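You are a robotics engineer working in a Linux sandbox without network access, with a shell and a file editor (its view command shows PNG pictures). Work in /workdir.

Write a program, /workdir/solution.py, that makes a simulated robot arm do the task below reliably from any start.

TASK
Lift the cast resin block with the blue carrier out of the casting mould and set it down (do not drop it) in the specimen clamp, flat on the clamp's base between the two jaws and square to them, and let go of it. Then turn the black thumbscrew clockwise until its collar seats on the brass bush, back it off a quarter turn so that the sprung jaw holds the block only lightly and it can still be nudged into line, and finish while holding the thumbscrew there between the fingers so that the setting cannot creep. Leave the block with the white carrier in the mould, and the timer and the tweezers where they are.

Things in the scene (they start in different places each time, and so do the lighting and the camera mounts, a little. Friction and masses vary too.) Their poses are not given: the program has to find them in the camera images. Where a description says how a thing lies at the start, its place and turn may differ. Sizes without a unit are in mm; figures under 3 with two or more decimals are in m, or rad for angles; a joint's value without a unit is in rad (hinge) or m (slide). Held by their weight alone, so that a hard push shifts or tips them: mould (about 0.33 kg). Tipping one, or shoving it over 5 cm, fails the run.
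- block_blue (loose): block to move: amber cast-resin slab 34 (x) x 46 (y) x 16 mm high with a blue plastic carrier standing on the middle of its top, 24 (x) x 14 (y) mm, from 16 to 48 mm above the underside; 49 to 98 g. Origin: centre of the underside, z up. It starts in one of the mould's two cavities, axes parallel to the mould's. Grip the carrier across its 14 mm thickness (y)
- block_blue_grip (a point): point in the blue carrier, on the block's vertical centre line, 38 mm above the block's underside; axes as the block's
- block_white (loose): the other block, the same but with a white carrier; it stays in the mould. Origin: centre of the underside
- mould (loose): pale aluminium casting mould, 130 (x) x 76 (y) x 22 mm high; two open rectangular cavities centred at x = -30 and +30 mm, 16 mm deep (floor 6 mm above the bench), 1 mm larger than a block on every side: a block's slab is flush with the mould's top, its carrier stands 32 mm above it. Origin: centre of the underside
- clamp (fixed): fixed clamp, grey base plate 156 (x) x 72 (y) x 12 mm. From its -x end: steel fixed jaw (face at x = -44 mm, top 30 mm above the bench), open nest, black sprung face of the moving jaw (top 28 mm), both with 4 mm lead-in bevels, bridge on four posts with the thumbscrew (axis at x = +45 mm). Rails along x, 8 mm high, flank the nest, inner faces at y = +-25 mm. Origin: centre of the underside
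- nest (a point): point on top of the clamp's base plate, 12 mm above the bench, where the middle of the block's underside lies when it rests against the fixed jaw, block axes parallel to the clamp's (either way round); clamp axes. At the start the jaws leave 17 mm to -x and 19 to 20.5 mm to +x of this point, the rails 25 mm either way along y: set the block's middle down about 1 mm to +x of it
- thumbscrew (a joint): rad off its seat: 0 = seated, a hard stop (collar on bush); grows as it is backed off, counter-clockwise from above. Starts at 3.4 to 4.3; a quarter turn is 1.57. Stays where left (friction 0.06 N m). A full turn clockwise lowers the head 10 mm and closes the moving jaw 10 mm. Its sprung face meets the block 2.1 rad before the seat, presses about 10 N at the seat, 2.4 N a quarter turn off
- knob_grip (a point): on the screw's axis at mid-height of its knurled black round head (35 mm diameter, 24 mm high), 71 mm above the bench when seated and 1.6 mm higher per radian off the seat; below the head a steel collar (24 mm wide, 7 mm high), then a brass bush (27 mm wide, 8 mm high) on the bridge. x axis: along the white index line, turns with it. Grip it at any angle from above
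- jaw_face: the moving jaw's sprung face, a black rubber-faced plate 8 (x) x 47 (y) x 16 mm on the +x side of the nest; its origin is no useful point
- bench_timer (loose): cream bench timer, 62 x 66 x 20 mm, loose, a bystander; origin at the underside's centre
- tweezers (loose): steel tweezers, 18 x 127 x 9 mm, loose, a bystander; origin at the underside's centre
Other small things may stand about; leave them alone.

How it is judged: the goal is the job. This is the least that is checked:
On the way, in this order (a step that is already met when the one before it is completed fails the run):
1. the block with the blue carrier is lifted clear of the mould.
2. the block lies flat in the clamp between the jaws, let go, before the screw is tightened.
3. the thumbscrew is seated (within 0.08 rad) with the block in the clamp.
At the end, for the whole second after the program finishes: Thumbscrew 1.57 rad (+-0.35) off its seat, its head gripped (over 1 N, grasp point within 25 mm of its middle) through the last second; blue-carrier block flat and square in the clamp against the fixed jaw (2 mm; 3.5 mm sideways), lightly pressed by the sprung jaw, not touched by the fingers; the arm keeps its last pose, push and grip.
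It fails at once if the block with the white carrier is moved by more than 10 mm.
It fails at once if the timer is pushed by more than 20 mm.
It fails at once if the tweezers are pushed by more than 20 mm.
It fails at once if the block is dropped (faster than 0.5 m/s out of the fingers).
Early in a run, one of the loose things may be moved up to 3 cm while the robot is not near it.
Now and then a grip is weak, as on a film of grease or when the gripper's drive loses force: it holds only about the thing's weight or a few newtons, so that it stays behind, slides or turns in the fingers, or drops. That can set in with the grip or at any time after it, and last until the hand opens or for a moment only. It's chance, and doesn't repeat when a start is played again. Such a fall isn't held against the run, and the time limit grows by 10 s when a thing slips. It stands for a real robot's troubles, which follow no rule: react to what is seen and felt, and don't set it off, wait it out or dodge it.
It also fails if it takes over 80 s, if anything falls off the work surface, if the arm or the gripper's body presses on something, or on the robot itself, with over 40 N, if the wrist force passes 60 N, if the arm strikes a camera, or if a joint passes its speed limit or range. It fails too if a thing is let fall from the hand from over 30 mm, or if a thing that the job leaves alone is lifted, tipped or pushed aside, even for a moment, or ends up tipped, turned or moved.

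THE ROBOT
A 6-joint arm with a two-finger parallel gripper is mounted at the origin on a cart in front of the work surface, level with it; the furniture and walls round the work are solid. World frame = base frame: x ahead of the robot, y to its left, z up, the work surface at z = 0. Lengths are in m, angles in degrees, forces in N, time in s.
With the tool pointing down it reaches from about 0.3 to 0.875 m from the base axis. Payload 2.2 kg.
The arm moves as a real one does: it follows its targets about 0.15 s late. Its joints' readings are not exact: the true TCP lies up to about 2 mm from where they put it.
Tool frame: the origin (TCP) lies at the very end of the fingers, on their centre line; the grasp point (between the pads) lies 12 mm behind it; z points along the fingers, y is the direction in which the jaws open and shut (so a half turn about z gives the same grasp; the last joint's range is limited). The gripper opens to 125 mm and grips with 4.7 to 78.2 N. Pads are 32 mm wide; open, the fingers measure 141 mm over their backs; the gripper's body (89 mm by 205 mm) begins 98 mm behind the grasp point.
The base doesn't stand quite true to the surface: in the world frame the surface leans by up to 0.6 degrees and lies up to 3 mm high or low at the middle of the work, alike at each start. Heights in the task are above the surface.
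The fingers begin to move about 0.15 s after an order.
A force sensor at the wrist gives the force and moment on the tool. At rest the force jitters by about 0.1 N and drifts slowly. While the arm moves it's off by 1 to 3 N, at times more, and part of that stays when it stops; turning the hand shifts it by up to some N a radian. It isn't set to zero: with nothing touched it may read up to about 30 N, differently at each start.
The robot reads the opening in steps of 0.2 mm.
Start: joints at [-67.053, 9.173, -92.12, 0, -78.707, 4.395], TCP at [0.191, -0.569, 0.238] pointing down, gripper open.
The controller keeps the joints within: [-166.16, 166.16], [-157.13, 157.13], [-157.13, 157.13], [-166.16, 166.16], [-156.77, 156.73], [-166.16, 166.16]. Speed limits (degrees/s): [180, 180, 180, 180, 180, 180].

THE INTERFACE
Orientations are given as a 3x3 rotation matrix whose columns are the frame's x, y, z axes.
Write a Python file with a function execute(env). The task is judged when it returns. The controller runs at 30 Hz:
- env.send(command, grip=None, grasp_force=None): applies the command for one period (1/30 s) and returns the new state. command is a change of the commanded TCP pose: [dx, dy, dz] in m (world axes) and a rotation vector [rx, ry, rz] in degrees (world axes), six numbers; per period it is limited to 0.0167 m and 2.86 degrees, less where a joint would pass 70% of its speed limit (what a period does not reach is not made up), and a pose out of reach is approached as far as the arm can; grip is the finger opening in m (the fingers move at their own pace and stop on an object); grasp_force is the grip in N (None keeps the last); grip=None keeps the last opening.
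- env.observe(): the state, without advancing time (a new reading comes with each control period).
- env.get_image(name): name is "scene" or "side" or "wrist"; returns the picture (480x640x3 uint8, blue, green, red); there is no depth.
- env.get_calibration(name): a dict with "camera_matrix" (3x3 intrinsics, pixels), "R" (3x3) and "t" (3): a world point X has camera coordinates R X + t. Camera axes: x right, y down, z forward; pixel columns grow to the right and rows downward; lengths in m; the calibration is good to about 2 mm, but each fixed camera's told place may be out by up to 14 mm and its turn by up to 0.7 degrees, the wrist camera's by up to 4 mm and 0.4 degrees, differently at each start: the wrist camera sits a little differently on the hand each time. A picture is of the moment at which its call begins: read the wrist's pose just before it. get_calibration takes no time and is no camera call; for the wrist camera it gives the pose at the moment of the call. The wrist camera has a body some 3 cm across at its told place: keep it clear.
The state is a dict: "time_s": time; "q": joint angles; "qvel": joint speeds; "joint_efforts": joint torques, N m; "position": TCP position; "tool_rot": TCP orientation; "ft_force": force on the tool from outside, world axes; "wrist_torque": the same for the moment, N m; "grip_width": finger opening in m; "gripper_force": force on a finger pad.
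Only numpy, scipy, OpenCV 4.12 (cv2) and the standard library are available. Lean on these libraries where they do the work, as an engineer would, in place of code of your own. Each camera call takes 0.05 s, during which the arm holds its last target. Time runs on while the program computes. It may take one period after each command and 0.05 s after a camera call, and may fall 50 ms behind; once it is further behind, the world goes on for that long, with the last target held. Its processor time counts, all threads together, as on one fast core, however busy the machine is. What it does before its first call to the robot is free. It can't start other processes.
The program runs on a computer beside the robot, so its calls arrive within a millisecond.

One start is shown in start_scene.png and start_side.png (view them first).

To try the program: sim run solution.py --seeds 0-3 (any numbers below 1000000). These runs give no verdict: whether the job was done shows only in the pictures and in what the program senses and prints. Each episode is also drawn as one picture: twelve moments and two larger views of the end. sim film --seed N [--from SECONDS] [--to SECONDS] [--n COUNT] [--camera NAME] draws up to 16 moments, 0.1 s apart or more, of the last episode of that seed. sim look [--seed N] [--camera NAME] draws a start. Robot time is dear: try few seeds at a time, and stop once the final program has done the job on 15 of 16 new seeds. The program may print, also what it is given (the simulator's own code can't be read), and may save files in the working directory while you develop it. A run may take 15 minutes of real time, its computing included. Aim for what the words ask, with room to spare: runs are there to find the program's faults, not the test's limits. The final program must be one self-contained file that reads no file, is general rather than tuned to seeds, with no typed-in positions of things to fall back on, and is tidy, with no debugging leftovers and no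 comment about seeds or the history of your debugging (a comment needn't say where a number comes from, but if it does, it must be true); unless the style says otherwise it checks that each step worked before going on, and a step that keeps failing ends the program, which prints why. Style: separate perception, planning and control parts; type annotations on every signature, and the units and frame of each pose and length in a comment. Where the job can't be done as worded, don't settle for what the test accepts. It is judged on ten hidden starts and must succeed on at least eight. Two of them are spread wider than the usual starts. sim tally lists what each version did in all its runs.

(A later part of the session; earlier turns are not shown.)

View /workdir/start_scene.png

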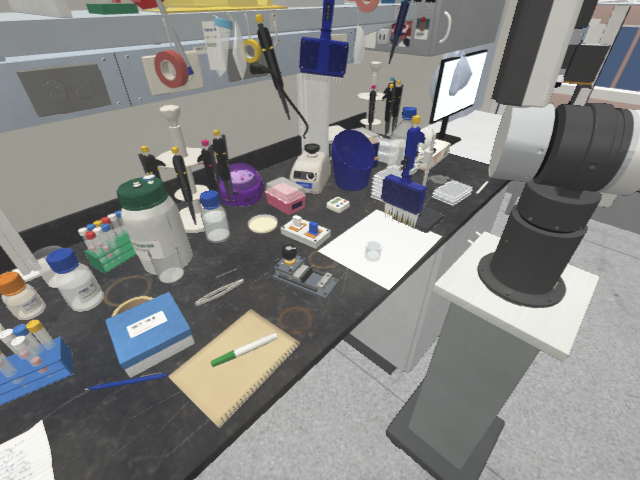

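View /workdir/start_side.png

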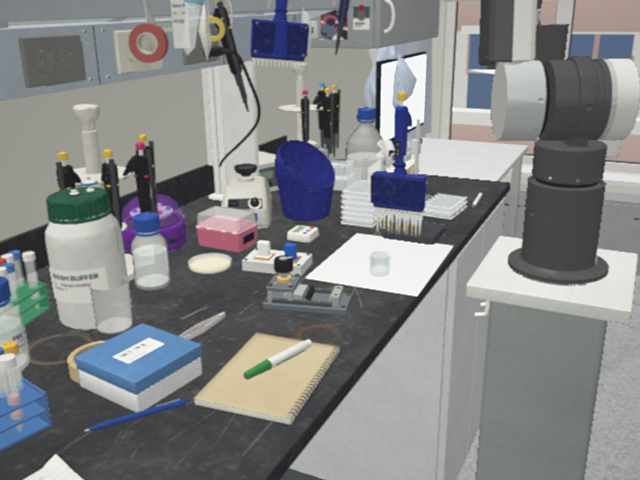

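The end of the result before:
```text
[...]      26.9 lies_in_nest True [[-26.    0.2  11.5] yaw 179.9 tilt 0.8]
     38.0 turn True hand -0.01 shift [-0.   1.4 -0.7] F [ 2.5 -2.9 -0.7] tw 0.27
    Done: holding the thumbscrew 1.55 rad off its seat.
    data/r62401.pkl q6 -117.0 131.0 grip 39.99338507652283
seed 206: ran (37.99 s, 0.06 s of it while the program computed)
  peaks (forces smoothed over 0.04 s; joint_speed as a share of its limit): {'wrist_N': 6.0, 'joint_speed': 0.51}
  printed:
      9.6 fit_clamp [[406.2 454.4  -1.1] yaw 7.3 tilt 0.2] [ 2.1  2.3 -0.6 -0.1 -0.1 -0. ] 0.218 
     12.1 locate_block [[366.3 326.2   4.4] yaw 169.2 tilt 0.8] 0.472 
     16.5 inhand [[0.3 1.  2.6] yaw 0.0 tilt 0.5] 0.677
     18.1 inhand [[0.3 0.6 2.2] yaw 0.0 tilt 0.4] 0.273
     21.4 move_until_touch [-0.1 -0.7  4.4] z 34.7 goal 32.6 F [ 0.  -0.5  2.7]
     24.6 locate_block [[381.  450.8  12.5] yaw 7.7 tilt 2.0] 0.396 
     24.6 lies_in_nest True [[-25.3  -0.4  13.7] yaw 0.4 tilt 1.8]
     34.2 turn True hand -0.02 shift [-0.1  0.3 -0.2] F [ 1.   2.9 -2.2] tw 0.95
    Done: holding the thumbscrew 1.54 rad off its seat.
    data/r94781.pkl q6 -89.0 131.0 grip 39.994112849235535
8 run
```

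```bash
cd /workdir; sed -n '/= Planning =/,$p' solution.py; awk 'length>100{print FILENAME": "FNR}' solution.py
```

```text
# ============================== Planning ==============================

# World heights of the TCP, m.
TRAVEL_HEIGHT = 0.42  # over the tall things that stand on the bench
LOOK_HEIGHT = 0.115  # over the thumbscrew
TRAVEL_RADIUS = 0.43  # m from the base axis, inside the things that hang over the bench
WRIST_REACH = 0.49  # m, world x: keeps the wrist in front of the things that hang over the bench
HAND_LENGTH = 0.40  # m, roughly, from the TCP up to the wrist
# Heights of the carried block's underside above the bench, m.
CARRY_HEIGHT = 62 * MM  # over the white carrier
OVER_KNOB_HEIGHT = 105 * MM
HOVER = 26 * MM  # m above the nest, where the block is clear of the jaws
LEVEL = 5.5 * DEG  # a block seen to tilt less than this lies flat; on a rail it tilts about 10
WRIST_RANGE = 150 * DEG  # of the hand's heading either side of straight out from the base


def azimuth(point: Array) -> float:
    """Direction of a point (m, world) from the base axis."""
    return float(np.arctan2(point[1], point[0]))


def wrist_turn(tool: Pose) -> float:
    """Heading of the hand (world pose), counter-clockwise from straight out from the base."""
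    return wrap(tool.yaw - azimuth(tool.pos))


def hand_over(point: Array, height: float, yaw: float) -> Pose:
    """Tool pose (world) pointing down over a point (m, world), at that world height."""
    return Pose(rotation(yaw * UP) @ POINT_DOWN, np.r_[point[:2], height])


def leaned(tool: Pose, angle: float) -> Pose:
    """The tool pose (world) turned about its jaw axis so that the wrist draws back."""
    return Pose(tool.rot @ rotation([0, angle, 0]), tool.pos)


def lean_for(point: Array) -> float:
    """The lean with which the hand reaches a point (m, world) under the overhanging things."""
    return float(np.clip((point[0] - WRIST_REACH) / HAND_LENGTH, 0, 18 * DEG))


def straight_path(start: Pose, goal: Pose) -> Callable[[float], Pose]:
    """Tool pose (world) by share of the way; the hand turns the way that the wrist can."""
    twist = wrap(azimuth(goal.pos) - azimuth(start.pos)) + wrist_turn(goal) - wrist_turn(start)
    lean = rotation_vector(rotation(-twist * UP) @ goal.rot @ start.rot.T)
    return lambda u: Pose(rotation(u * twist * UP) @ rotation(u * lean) @ start.rot,
                          start.pos + u * (goal.pos - start.pos))


def travel_pose(direction: float) -> Pose:
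    """Tool pose (world) on the high arc round the base along which the arm swings."""
    return hand_over(rotation(direction * UP)[:, 0] * TRAVEL_RADIUS, TRAVEL_HEIGHT, direction)


def survey_pose(direction: float) -> Pose:
    """Tool pose (world) for a wide view of the bench in that direction from the base."""
    return leaned(travel_pose(direction), 18 * DEG)


def clamp_view_poses(clamp: Pose) -> list[Pose]:
    """Tool poses (world) over the clamp; turning the hand shows up the camera mount's error."""
    poses = [hand_over(clamp.pos, LOOK_HEIGHT, azimuth(clamp.pos) + turn * DEG)
             for turn in (90, 15, -60)]
    return [pose.shifted(-35 * MM * pose.rot[:, 0]) for pose in poses]


def block_view_poses(point: Array, yaw: float) -> list[Pose]:
    """Two tool poses (world) that put the camera on opposite sides of a point (m, world)."""
    above = hand_over(point, LOOK_HEIGHT, yaw)
    return [leaned(above.shifted(above.rot @ offset), lean_for(point))
            for offset in ([-0.09, 0.025, 0], [0, -0.025, 0])]


def either_way_round(block: Pose, grip: Pose) -> Pose:
    """Tool pose (world) for a grip (tool in block) on a block (world), easiest on the wrist."""
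    half_turn = Pose(rotation(np.pi * UP), np.zeros(3))
    return min(block @ grip, block @ half_turn @ grip, key=lambda tool: abs(wrist_turn(tool)))


def block_grasp(block: Pose) -> Pose:
    """Tool pose (world) that grips the carrier of a block (world) across its thickness."""
    lean = lean_for(block.pos)
    tip_dip = FINGER[:, 0].max() * np.sin(lean)  # m by which leaning lowers a fingertip's corner
    tool = leaned(either_way_round(block, Pose(POINT_DOWN, BLOCK_GRIP + tip_dip / 2 * UP)), lean)
    return tool.shifted(GRASP_DEPTH * tool.rot[:, 2])


def set_down_pose(clamp: Pose, held: Pose) -> Pose:
    """Tool pose (world) that lays the held block (tool frame) flat in the clamp (world)."""
    return either_way_round(clamp @ Pose(np.eye(3), SET_DOWN), held.inverse())


def carry_height(clamp: Pose, start: Array) -> float:
    """Height (m above the bench) at which the block can go straight from start (m, world)."""
    way = np.linspace(clamp.inverse().apply(start), SET_DOWN, 50)
    passes_knob = np.hypot(*(way - KNOB_SEATED)[:, :2].T).min() < 55 * MM
    return OVER_KNOB_HEIGHT if passes_knob else CARRY_HEIGHT


def lies_in_nest(block: Pose, clamp: Pose) -> bool:
    """Whether the block (world) lies flat and square between the jaws of the clamp (world)."""
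    local = clamp.inverse() @ block
    return bool(np.all(np.abs(local.pos - SET_DOWN) < np.array([3, 3.2, 4.5]) * MM)
                and local.tilt < LEVEL and abs(wrap(2 * local.yaw)) / 2 < 6 * DEG)


def knob_grasp(clamp: Pose, screw: float, heading: float) -> Pose:
    """Tool pose (world) on the head at that screw angle; heading is from the clamp's x axis."""
    return clamp @ Pose(rotation(heading * UP) @ POINT_DOWN, knob_middle(screw) - GRASP_DEPTH * UP)


def knob_heading(clamp: Pose, present: float, to_seat: float) -> float:
    """Heading (from the clamp's x axis) near the present wrist turn with room to finish the job.

    to_seat is the clockwise turn that would seat the screw.
    """
    lowest = -WRIST_RANGE + to_seat + 25 * DEG
    highest = WRIST_RANGE - max(0.0, QUARTER_TURN + 15 * DEG - to_seat)
    turn = min(max(present, lowest), highest)
    return azimuth(clamp.apply(KNOB_SEATED)) + turn - clamp.yaw


# ============================== Control ==============================

RATE = 30  # control periods per second
FULL_OPENING = 0.125  # m
TURN_SPEED = 78 * DEG  # rad/s, peak
GRIP_FORCE = 40.0  # N
CRASH_FORCE = 22.0  # N of sudden rise


def eased(seconds: float) -> Array:
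    """Share of the way after each period, easing in and out, of a move that long at full speed."""
    progress = np.cumsum(np.convolve(np.ones(int(RATE * seconds) + 1), np.hanning(12)[1:-1]))
    return progress / progress[-1]


class Arm:
    """Motion, grip and force sensing. Poses are of the tool in the world."""

    def __init__(self, env: Any) -> None:
        self.env = env
        self.state = env.observe()
        self.target = self.pose
        self.free_readings: list[tuple[Array, Array]] = []  # tool axes; force (N, world axes)
        self.force_offset = np.zeros(6)  # N: a part fixed in the world, a part fixed in the tool
        self.tare()

    @property
    def pose(self) -> Pose:
        return Pose(np.array(self.state["tool_rot"]), np.array(self.state["position"]))

    @property
    def force(self) -> Array:
        """Force of contact on the tool (N, world axes)."""
        return self.state["ft_force"] - np.c_[np.eye(3), self.pose.rot] @ self.force_offset

    @property
    def twist(self) -> float:
        """Moment on the tool about the vertical (N m, counter-clockwise, not zeroed)."""
        return float(self.state["wrist_torque"][2])

    def view(self, name: str) -> View:
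        """A picture from the named camera, with the camera where it is told to be."""
        told = self.env.get_calibration(name)
        camera = Pose(np.array(told["R"]), np.array(told["t"])).inverse()
        return View(self.env.get_image(name), np.array(told["camera_matrix"]), camera)

    def step(self, goal: Pose) -> None:
        """Command a nearby pose for one period."""
        turn = rotation_vector(goal.rot @ self.target.rot.T) / DEG
        self.state = self.env.send(np.r_[goal.pos - self.target.pos, turn])
        self.target = goal

    def wait(self, seconds: float) -> None:
        for _ in range(round(seconds * RATE)):
            self.step(self.target)

    def tare(self) -> None:
        """Zero the wrist sensor; the hand must be at rest and touch nothing."""
        readings = []
        for _ in range(3):
            self.step(self.target)
            readings.append(self.state["ft_force"])
        force = np.mean(readings, axis=0)
        self.free_readings.append((self.pose.rot, force))
        design = np.vstack([np.c_[np.eye(3), rot] for rot, _ in self.free_readings])
        forces = np.concatenate([reading for _, reading in self.free_readings])
        in_tool = np.linalg.lstsq(design, forces, rcond=0.05)[0][3:]
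        self.force_offset = np.r_[force - self.pose.rot @ in_tool, in_tool]

    def follow(self, path: Callable[[float], Pose], speed: float,
               stop: Optional[Callable[[], bool]] = None) -> bool:
        """Follow a path at speed (m/s); False if stop() cut it short."""
        first, second = path(0.0), path(0.01)
        length = 100 * np.linalg.norm(second.pos - first.pos)
        angle = 100 * np.linalg.norm(rotation_vector(second.rot @ first.rot.T))
        recent = deque([self.force], maxlen=8)
        for share in eased(max(length / speed, angle / TURN_SPEED)):
            self.step(path(share))
            if stop is not None and stop():
                return False
            recent.append(self.force)
            if np.linalg.norm(recent[-1]) - np.linalg.norm(recent[0]) > CRASH_FORCE:
                self.step(self.pose)
                raise StepFailed("the hand ran into something")
        return True

    def move(self, goal: Pose, speed: float = 0.3,
             stop: Optional[Callable[[], bool]] = None) -> bool:
        """Go straight to goal at speed (m/s); False if stop() cut it short."""
        return self.follow(straight_path(self.target, goal), speed, stop)

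    def settle(self) -> None:
        """Come to rest, and take out the steady gap between the target and the TCP."""
        self.wait(0.3)
        gap = np.clip(self.target.pos - self.pose.pos, -2 * MM, 2 * MM)
        self.state = self.env.send(np.r_[gap, np.zeros(3)])
        self.wait(0.2)

    def halt(self) -> None:
        """End a descent at the height that the hand has reached, and ease off any push."""
        self.step(self.target.at_height(self.pose.pos[2]))
        self.wait(0.15)
        for _ in range(10):
            if self.force[2] < 3.0:
                break
            self.step(self.target.shifted(0.1 * MM * UP))

    def move_until_touch(self, goal: Pose, speed: float, limit: float,
                         carrying: Optional[float] = None) -> Optional[Array]:
        """Go down to goal at speed (m/s); if cut short, returns the force (N, world axes) then.

        Stops when pushed back by limit (N), or on losing a thing of the width carrying (m).
        """
        def stop() -> bool:
            lost = carrying is not None and not self.holds(carrying)
            return lost or -self.force @ goal.rot[:, 2] > limit

        if self.move(goal, speed, stop):
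            return None
        force = self.force
        self.halt()
        return force

    def start_opening(self, width: float) -> None:
        """Order the fingers to width (m)."""
        self.state = self.env.send(np.zeros(6), grip=width)

    def open(self, width: float) -> None:
        """Bring the fingers to width (m) or more."""
        self.start_opening(width)
        for _ in range(3 * RATE):
            if self.state["grip_width"] > width - 3 * MM:
                return
            self.step(self.target.shifted(0.1 * MM * UP) if self.force[2] > 3.0 else self.target)
        raise StepFailed("the fingers do not open")

    def close_on(self, width: float) -> bool:
        """Close the fingers; True as soon as they grip something of that width (m) firmly."""
        self.state = self.env.send(np.zeros(6), grip=0.0, grasp_force=GRIP_FORCE)
        for _ in range(RATE):
            self.step(self.target)
            if self.grips_firmly(width):
                return True
        return False

    def holds(self, width: float) -> bool:
        """Whether the fingers have stopped on something of that width (m)."""
        return abs(self.state["grip_width"] - width) < 3 * MM

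    def grips_firmly(self, width: float) -> bool:
        """Whether the fingers hold something of that width (m) with most of the ordered force."""
        return self.holds(width) and self.state["gripper_force"] > 0.6 * GRIP_FORCE


class KnobHand:
    """Turns the hand along the screw's helix, giving way to forces so as not to load the screw."""
    GIVE = 0.02 * MM  # m per period per N
    SLACK = 2.5  # N that are taken for sensor error
    OVERLOAD = 45.0  # N
    SEAT_TORQUE = 0.25  # N m of sudden rise
    TORQUE_DRIFT = 2.0  # N m per rad turned that are taken for sensor error

    def __init__(self, arm: Arm, clamp: Pose, screw: float, heading: float) -> None:
        self.arm = arm
        self.clamp = clamp  # world
        self.screw = screw  # rad off the seat, if the head has followed the hand
        self.lead_angle = heading - screw  # of the hand ahead of the index line
        self.shift = np.zeros(3)  # m, world: how far the hand has given way

    def step(self, screw: float) -> None:
        """Command the hand to that screw angle for one period."""
        force = self.arm.force
        if np.linalg.norm(force) > self.OVERLOAD:
            self.arm.open(FULL_OPENING / 2)
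            raise StepFailed("the hand is pushed too hard while on the thumbscrew")
        self.shift += self.GIVE * (force - np.clip(force, -self.SLACK, self.SLACK))
        self.shift = np.clip(self.shift, -4 * MM, 4 * MM)
        self.screw = screw
        self.arm.step(knob_grasp(self.clamp, screw, screw + self.lead_angle).shifted(self.shift))

    def hold(self, seconds: float) -> None:
        for _ in range(round(seconds * RATE)):
            self.step(self.screw)

    def turn(self, angle: float, speed: float) -> bool:
        """Turn by angle (counter-clockwise) at speed (rad/s), as long as the grip stays firm.

        True if it met a stop going clockwise.
        """
        stopped, recent = False, deque([(self.arm.pose.yaw, self.arm.twist)], maxlen=7)
        for screw in self.screw + angle * eased(abs(angle) / speed):
            self.step(screw)
            recent.append((self.arm.pose.yaw, self.arm.twist))
            turned, rise = np.subtract(recent[-1], recent[0])
            stopped = angle < 0 and rise > self.SEAT_TORQUE + self.TORQUE_DRIFT * abs(wrap(turned))
            if stopped or not self.arm.grips_firmly(KNOB_DIAMETER):
                lag = wrap(self.arm.pose.yaw - self.arm.target.yaw)
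                for back in np.linspace(0, lag, 2 + int(abs(lag) * RATE / TURN_SPEED))[1:]:
                    self.step(screw + back)
                break
        self.hold(0.3)
        return stopped


# ============================== The job ==============================

BLOCK_OPENING = 36 * MM
KNOB_OPENING = 60 * MM
ATTEMPTS = 5


class Job:
    """The steps of the task, each checked before the next."""

    def __init__(self, env: Any) -> None:
        self.arm = Arm(env)
        self.mount_error = np.zeros(6)  # of the wrist camera: mm and degrees, camera axes
        self.clamp = Pose(np.eye(3), np.zeros(3))  # world; set by measure_clamp

    def run(self) -> None:
        near, rough_clamp = self.survey(self.spot_block())
        self.measure_clamp(rough_clamp)
        self.transfer_block(near)
        self.set_screw()

    # ---------- Finding things ----------

    def wrist_view(self) -> View:
        return self.arm.view("wrist").corrected(self.mount_error)

    def stand_at(self, pose: Pose) -> None:
        """Bring the empty hand to rest at a pose (world) and zero the wrist sensor."""
        self.arm.move(pose)
        self.arm.wait(0.25)
        self.arm.tare()

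    def spot_block(self) -> Optional[Array]:
        """Rough place (m, world) of the blue carrier, if a fixed camera shows it."""
        for name in ("scene", "side"):
            seen = sight_block(self.arm.view(name))
            if seen is not None:
                return seen.middle
        return None

    def survey(self, near: Optional[Array]) -> tuple[Array, Pose]:
        """Swing high over the bench, towards near (m, world) if given, and look round.

        Returns the rough place of the carrier (m, world) and pose of the clamp (world).
        """
        start, end = azimuth(self.arm.target.pos), 0.0 if near is None else azimuth(near)
        self.arm.move(travel_pose(start), 0.35)
        self.arm.follow(lambda u: travel_pose(start + u * (end - start)), 0.45)
        clamp = None
        for turn in (0, 20, -15, 40):  # degrees
            self.stand_at(survey_pose(end + turn * DEG))
            view = self.wrist_view()
            block, clamp = sight_block(view), clamp or find_clamp(view)
            if block is not None:
                near = block.middle
            if near is not None and clamp is not None:
                return near, clamp
        raise StepFailed(f"the {'clamp' if clamp is None else 'blue carrier'} is not to be seen")

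    def measure_clamp(self, rough: Pose) -> None:
        """Measure the clamp, roughly at that pose (world), and the wrist camera's mount."""
        sightings = []
        for pose in clamp_view_poses(rough) * 2:
            self.stand_at(pose)
            seen = sight_clamp(self.arm.view("wrist"))
            if seen is not None:
                sightings = sightings[-2:] + [seen]
            if len(sightings) == 3:
                self.clamp, self.mount_error, misfit = fit_clamp(sightings, rough)
                if misfit < 0.8:
                    return
        raise StepFailed("the close views of the clamp do not give its pose")

    def look_at_block(self, near: Array) -> Optional[Pose]:
        """Pose (world) of the block from two close views round near (m, world), if it is there."""
        yaw = block_grasp(self.clamp).yaw
        sightings = []
        for index in range(2):
            self.stand_at(block_view_poses(near, yaw)[index])
            seen = sight_block(self.wrist_view())
            if seen is None:
                return None
            sightings.append(seen)
            near = seen.middle
        block, misfit = locate_block(sightings)
        return block if misfit < 1.3 else None

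    def find_block(self, near: Array) -> Pose:
        """Pose (world) of the block, last known to be about near (m, world)."""
        for _ in range(3):
            block = self.look_at_block(near)
            if block is not None:
                return block
            under_survey = travel_pose(azimuth(near)).at_height(LOOK_HEIGHT)
            self.arm.move(under_survey)
            self.stand_at(survey_pose(azimuth(near)))
            seen = sight_block(self.wrist_view())
            if seen is not None:
                near = seen.middle
            self.arm.move(under_survey)
        raise StepFailed("the block with the blue carrier cannot be made out")

    # ---------- The block ----------

    def transfer_block(self, near: Array) -> None:
        """Move the block from about near (m, world) until it is seen lying in the clamp."""
        block = self.find_block(near)
        for _ in range(ATTEMPTS):
            trouble = self.pick_and_place(block)
            self.let_go()
            block = self.find_block(self.arm.pose.pos)
            if lies_in_nest(block, self.clamp):
                return
            print(f"The block is not in the clamp: {trouble or 'it does not lie flat and square'}.")
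        raise StepFailed("the block could not be laid in the clamp")

    def pick_and_place(self, block: Pose) -> Optional[str]:
        """One try at moving the block from that pose (world); returns what went wrong, if so."""
        if block.tilt > 50 * DEG:
            raise StepFailed("the block has fallen on its side, where it cannot be gripped")
        if block.tilt < LEVEL:
            level = rotation(block.yaw * UP)
            block = Pose(level, block.apply(CARRIER_FOOT.mean(axis=0)) - CARRIER_FOOT.mean(axis=0))
        if not self.reach_for(block):
            return "the way down to the carrier was blocked"
        held = self.arm.pose.inverse() @ block
        height = self.clamp.pos[2] + max(carry_height(self.clamp, block.pos), block.pos[2] + 25 * MM)
        if not self.lift(height - block.pos[2]):
            return "it did not come up with the fingers"
        held = self.block_in_hand(held)
        if held is None or not self.carry(held, height):
            return "it slipped out of the fingers"
        return self.set_down(held)

    def reach_for(self, block: Pose) -> bool:
        """Put the open fingers round the carrier of the block (world); False if they touch."""
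        arm, grasp = self.arm, block_grasp(block)
        ready = grasp.shifted(-32 * MM * grasp.rot[:, 2])
        arm.start_opening(BLOCK_OPENING)
        arm.move(ready.at_height(LOOK_HEIGHT - 10 * MM))
        arm.move(ready, 0.15)
        arm.settle()
        arm.tare()
        if arm.move_until_touch(grasp, 0.05, 6.0) is not None:
            return False
        arm.wait(0.15)
        return True

    def lift(self, rise: float) -> bool:
        """Grip and lift by rise (m); when the grip is felt to fade, put it back and grip anew."""
        arm, grasp = self.arm, self.arm.target
        for _ in range(ATTEMPTS):
            if arm.close_on(CARRIER_THICKNESS) and arm.move(
                    grasp.shifted(rise * UP), 0.08, lambda: not arm.grips_firmly(CARRIER_THICKNESS)):
                arm.wait(0.15)
                return True
            if not arm.holds(CARRIER_THICKNESS):
                return False
            print("The grip on the carrier is weak; putting it back to grip again.")
            if not arm.move(grasp, 0.06,
                            lambda: arm.force[2] > 6.0 or not arm.holds(CARRIER_THICKNESS)):
                arm.halt()
                return False
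            arm.wait(0.1)
            arm.open(BLOCK_OPENING)
        return False

    def block_in_hand(self, held: Pose) -> Optional[Pose]:
        """Pose (tool frame) of the block, last known to be held; None if it is not in the hand."""
        if not self.arm.holds(CARRIER_THICKNESS):
            return None
        tool = self.arm.pose
        seen = sight_block(self.wrist_view(), (tool @ held).apply(CARRIER_MIDDLE)[2], 14 * MM)
        return held if seen is None else fit_held_block(seen, tool, held)

    def carry(self, held: Pose, height: float) -> bool:
        """Take the held block (tool frame) over the nest at that world height; False if lost."""
        arm = self.arm
        sag = height - (arm.target @ held).pos[2]
        goal = set_down_pose(self.clamp, held)
        stations = [arm.target.shifted(sag * UP)] if sag > 3 * MM else []
        stations.append(goal.shifted((height - (goal @ held).pos[2]) * UP))
        return all(arm.move(station, 0.2, lambda: not arm.holds(CARRIER_THICKNESS))
                   for station in stations)

    def set_down(self, held: Pose) -> Optional[str]:
        """Lower the held block (tool frame) onto the clamp's base; returns what went wrong, if so."""
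        arm = self.arm
        nudge = np.zeros(3)  # m, world
        for _ in range(3):
            arm.settle()
            arm.tare()
            held = self.block_in_hand(held)
            if held is None:
                return "it slipped out of the fingers"
            goal = set_down_pose(self.clamp, held).shifted(nudge)
            for above, speed in ((HOVER, 0.08), (3 * MM, 0.025), (-3 * MM, 0.007)):
                push = arm.move_until_touch(goal.shifted(above * UP), speed, 4.0, CARRIER_THICKNESS)
                if push is not None:
                    break
            if not arm.holds(CARRIER_THICKNESS):
                return "it slipped out of the fingers"
            if push is None or arm.pose.pos[2] - goal.pos[2] < 5.5 * MM:
                return None
            nudge[:2] += 1.2 * MM * push[:2] / max(np.linalg.norm(push[:2]), 2.0)
            arm.move(goal.shifted(HOVER * UP), 0.08)
        arm.move_until_touch(goal, 0.025, 4.0, CARRIER_THICKNESS)
        return "it caught on the clamp"

    def let_go(self) -> None:
        """Open the fingers and draw the hand back and up."""
        arm = self.arm
        arm.open(BLOCK_OPENING)
        along_fingers = arm.target.rot[:, 2]
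        rise = max(LOOK_HEIGHT - arm.target.pos[2], 0.0)
        arm.move(arm.target.shifted(rise * along_fingers / along_fingers[2]), 0.2)
        arm.start_opening(FULL_OPENING)

    # ---------- The thumbscrew ----------

    def screw_angle(self, expected: float) -> float:
        """The index line's angle from the clamp's x axis, within half a turn of expected."""
        for _ in range(3):
            angle = read_screw(self.wrist_view(), self.clamp, expected)
            if angle is not None:
                return angle
            self.arm.wait(0.1)
        raise StepFailed("the thumbscrew's index line is not to be seen")

    def grip_knob(self, screw: float) -> KnobHand:
        """Take a fresh grip on the head, which is at that angle, with room to turn it."""
        arm = self.arm
        for _ in range(ATTEMPTS):
            arm.open(KNOB_OPENING)
            heading = knob_heading(self.clamp, wrist_turn(arm.target), screw)
            grasp = knob_grasp(self.clamp, screw, heading)
            if arm.target.pos[2] > grasp.pos[2] + KNOB_HALF_HEIGHT:
                self.stand_at(grasp.at_height(arm.target.pos[2]))
                if arm.move_until_touch(grasp, 0.08, 10.0) is not None:
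                    raise StepFailed("the way down to the thumbscrew is blocked")
            else:
                arm.move(grasp)
            arm.settle()
            arm.tare()
            if arm.close_on(KNOB_DIAMETER):
                return KnobHand(arm, self.clamp, screw, heading)
            print("The grip on the thumbscrew is poor; gripping again.")
        raise StepFailed("the thumbscrew could not be gripped")

    def check_knob_grip(self, hand: KnobHand) -> tuple[KnobHand, float]:
        """Read the screw's angle, and grip afresh if the head has not followed the hand."""
        screw = self.screw_angle(hand.screw)
        if abs(screw - hand.screw) > 0.15 or not self.arm.grips_firmly(KNOB_DIAMETER):
            print("The thumbscrew slipped in the fingers; gripping again.")
            hand = self.grip_knob(screw)
            screw = self.screw_angle(screw)
        return hand, screw

    def seat_screw(self) -> tuple[KnobHand, float]:
        """Turn the screw down until its hard stop is felt; returns the index line's angle there."""
        screw = self.screw_angle(SCREW_START)
        hand = self.grip_knob(screw)
        creep = 0.15  # rad before the seat from where the hand turns slowly
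        for _ in range(2 * ATTEMPTS):
            if screw > 2 * creep:
                stopped = hand.turn(-min(screw - creep, 2.1), 70 * DEG)
            else:
                stopped = hand.turn(-(max(screw, 0.0) + 0.2), 12 * DEG)
            if stopped:
                screw = self.screw_angle(hand.screw)
                if abs(screw) < 0.07:
                    return hand, screw
            hand, screw = self.check_knob_grip(hand)
        raise StepFailed(f"the thumbscrew does not seat; its index line is at {screw:.2f} rad")

    def set_screw(self) -> None:
        """Seat the screw, back it off a quarter turn and keep hold of it."""
        hand, seat = self.seat_screw()
        screw = seat
        for _ in range(ATTEMPTS):
            hand.turn(seat + QUARTER_TURN - screw, 60 * DEG)
            hand.hold(0.3)
            hand, screw = self.check_knob_grip(hand)
            if abs(screw - seat - QUARTER_TURN) < 0.08:
                print(f"Done: holding the thumbscrew {screw - seat:.2f} rad off its seat.")
                return
        raise StepFailed("the thumbscrew could not be backed off a quarter turn")


def execute(env: Any) -> None:
    cv2.setNumThreads(1)
    try:
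        Job(env).run()
    except StepFailed as reason:
        print(f"Stopped: {reason}.")
solution.py: 239
solution.py: 873
solution.py: 900
solution.py: 933
```

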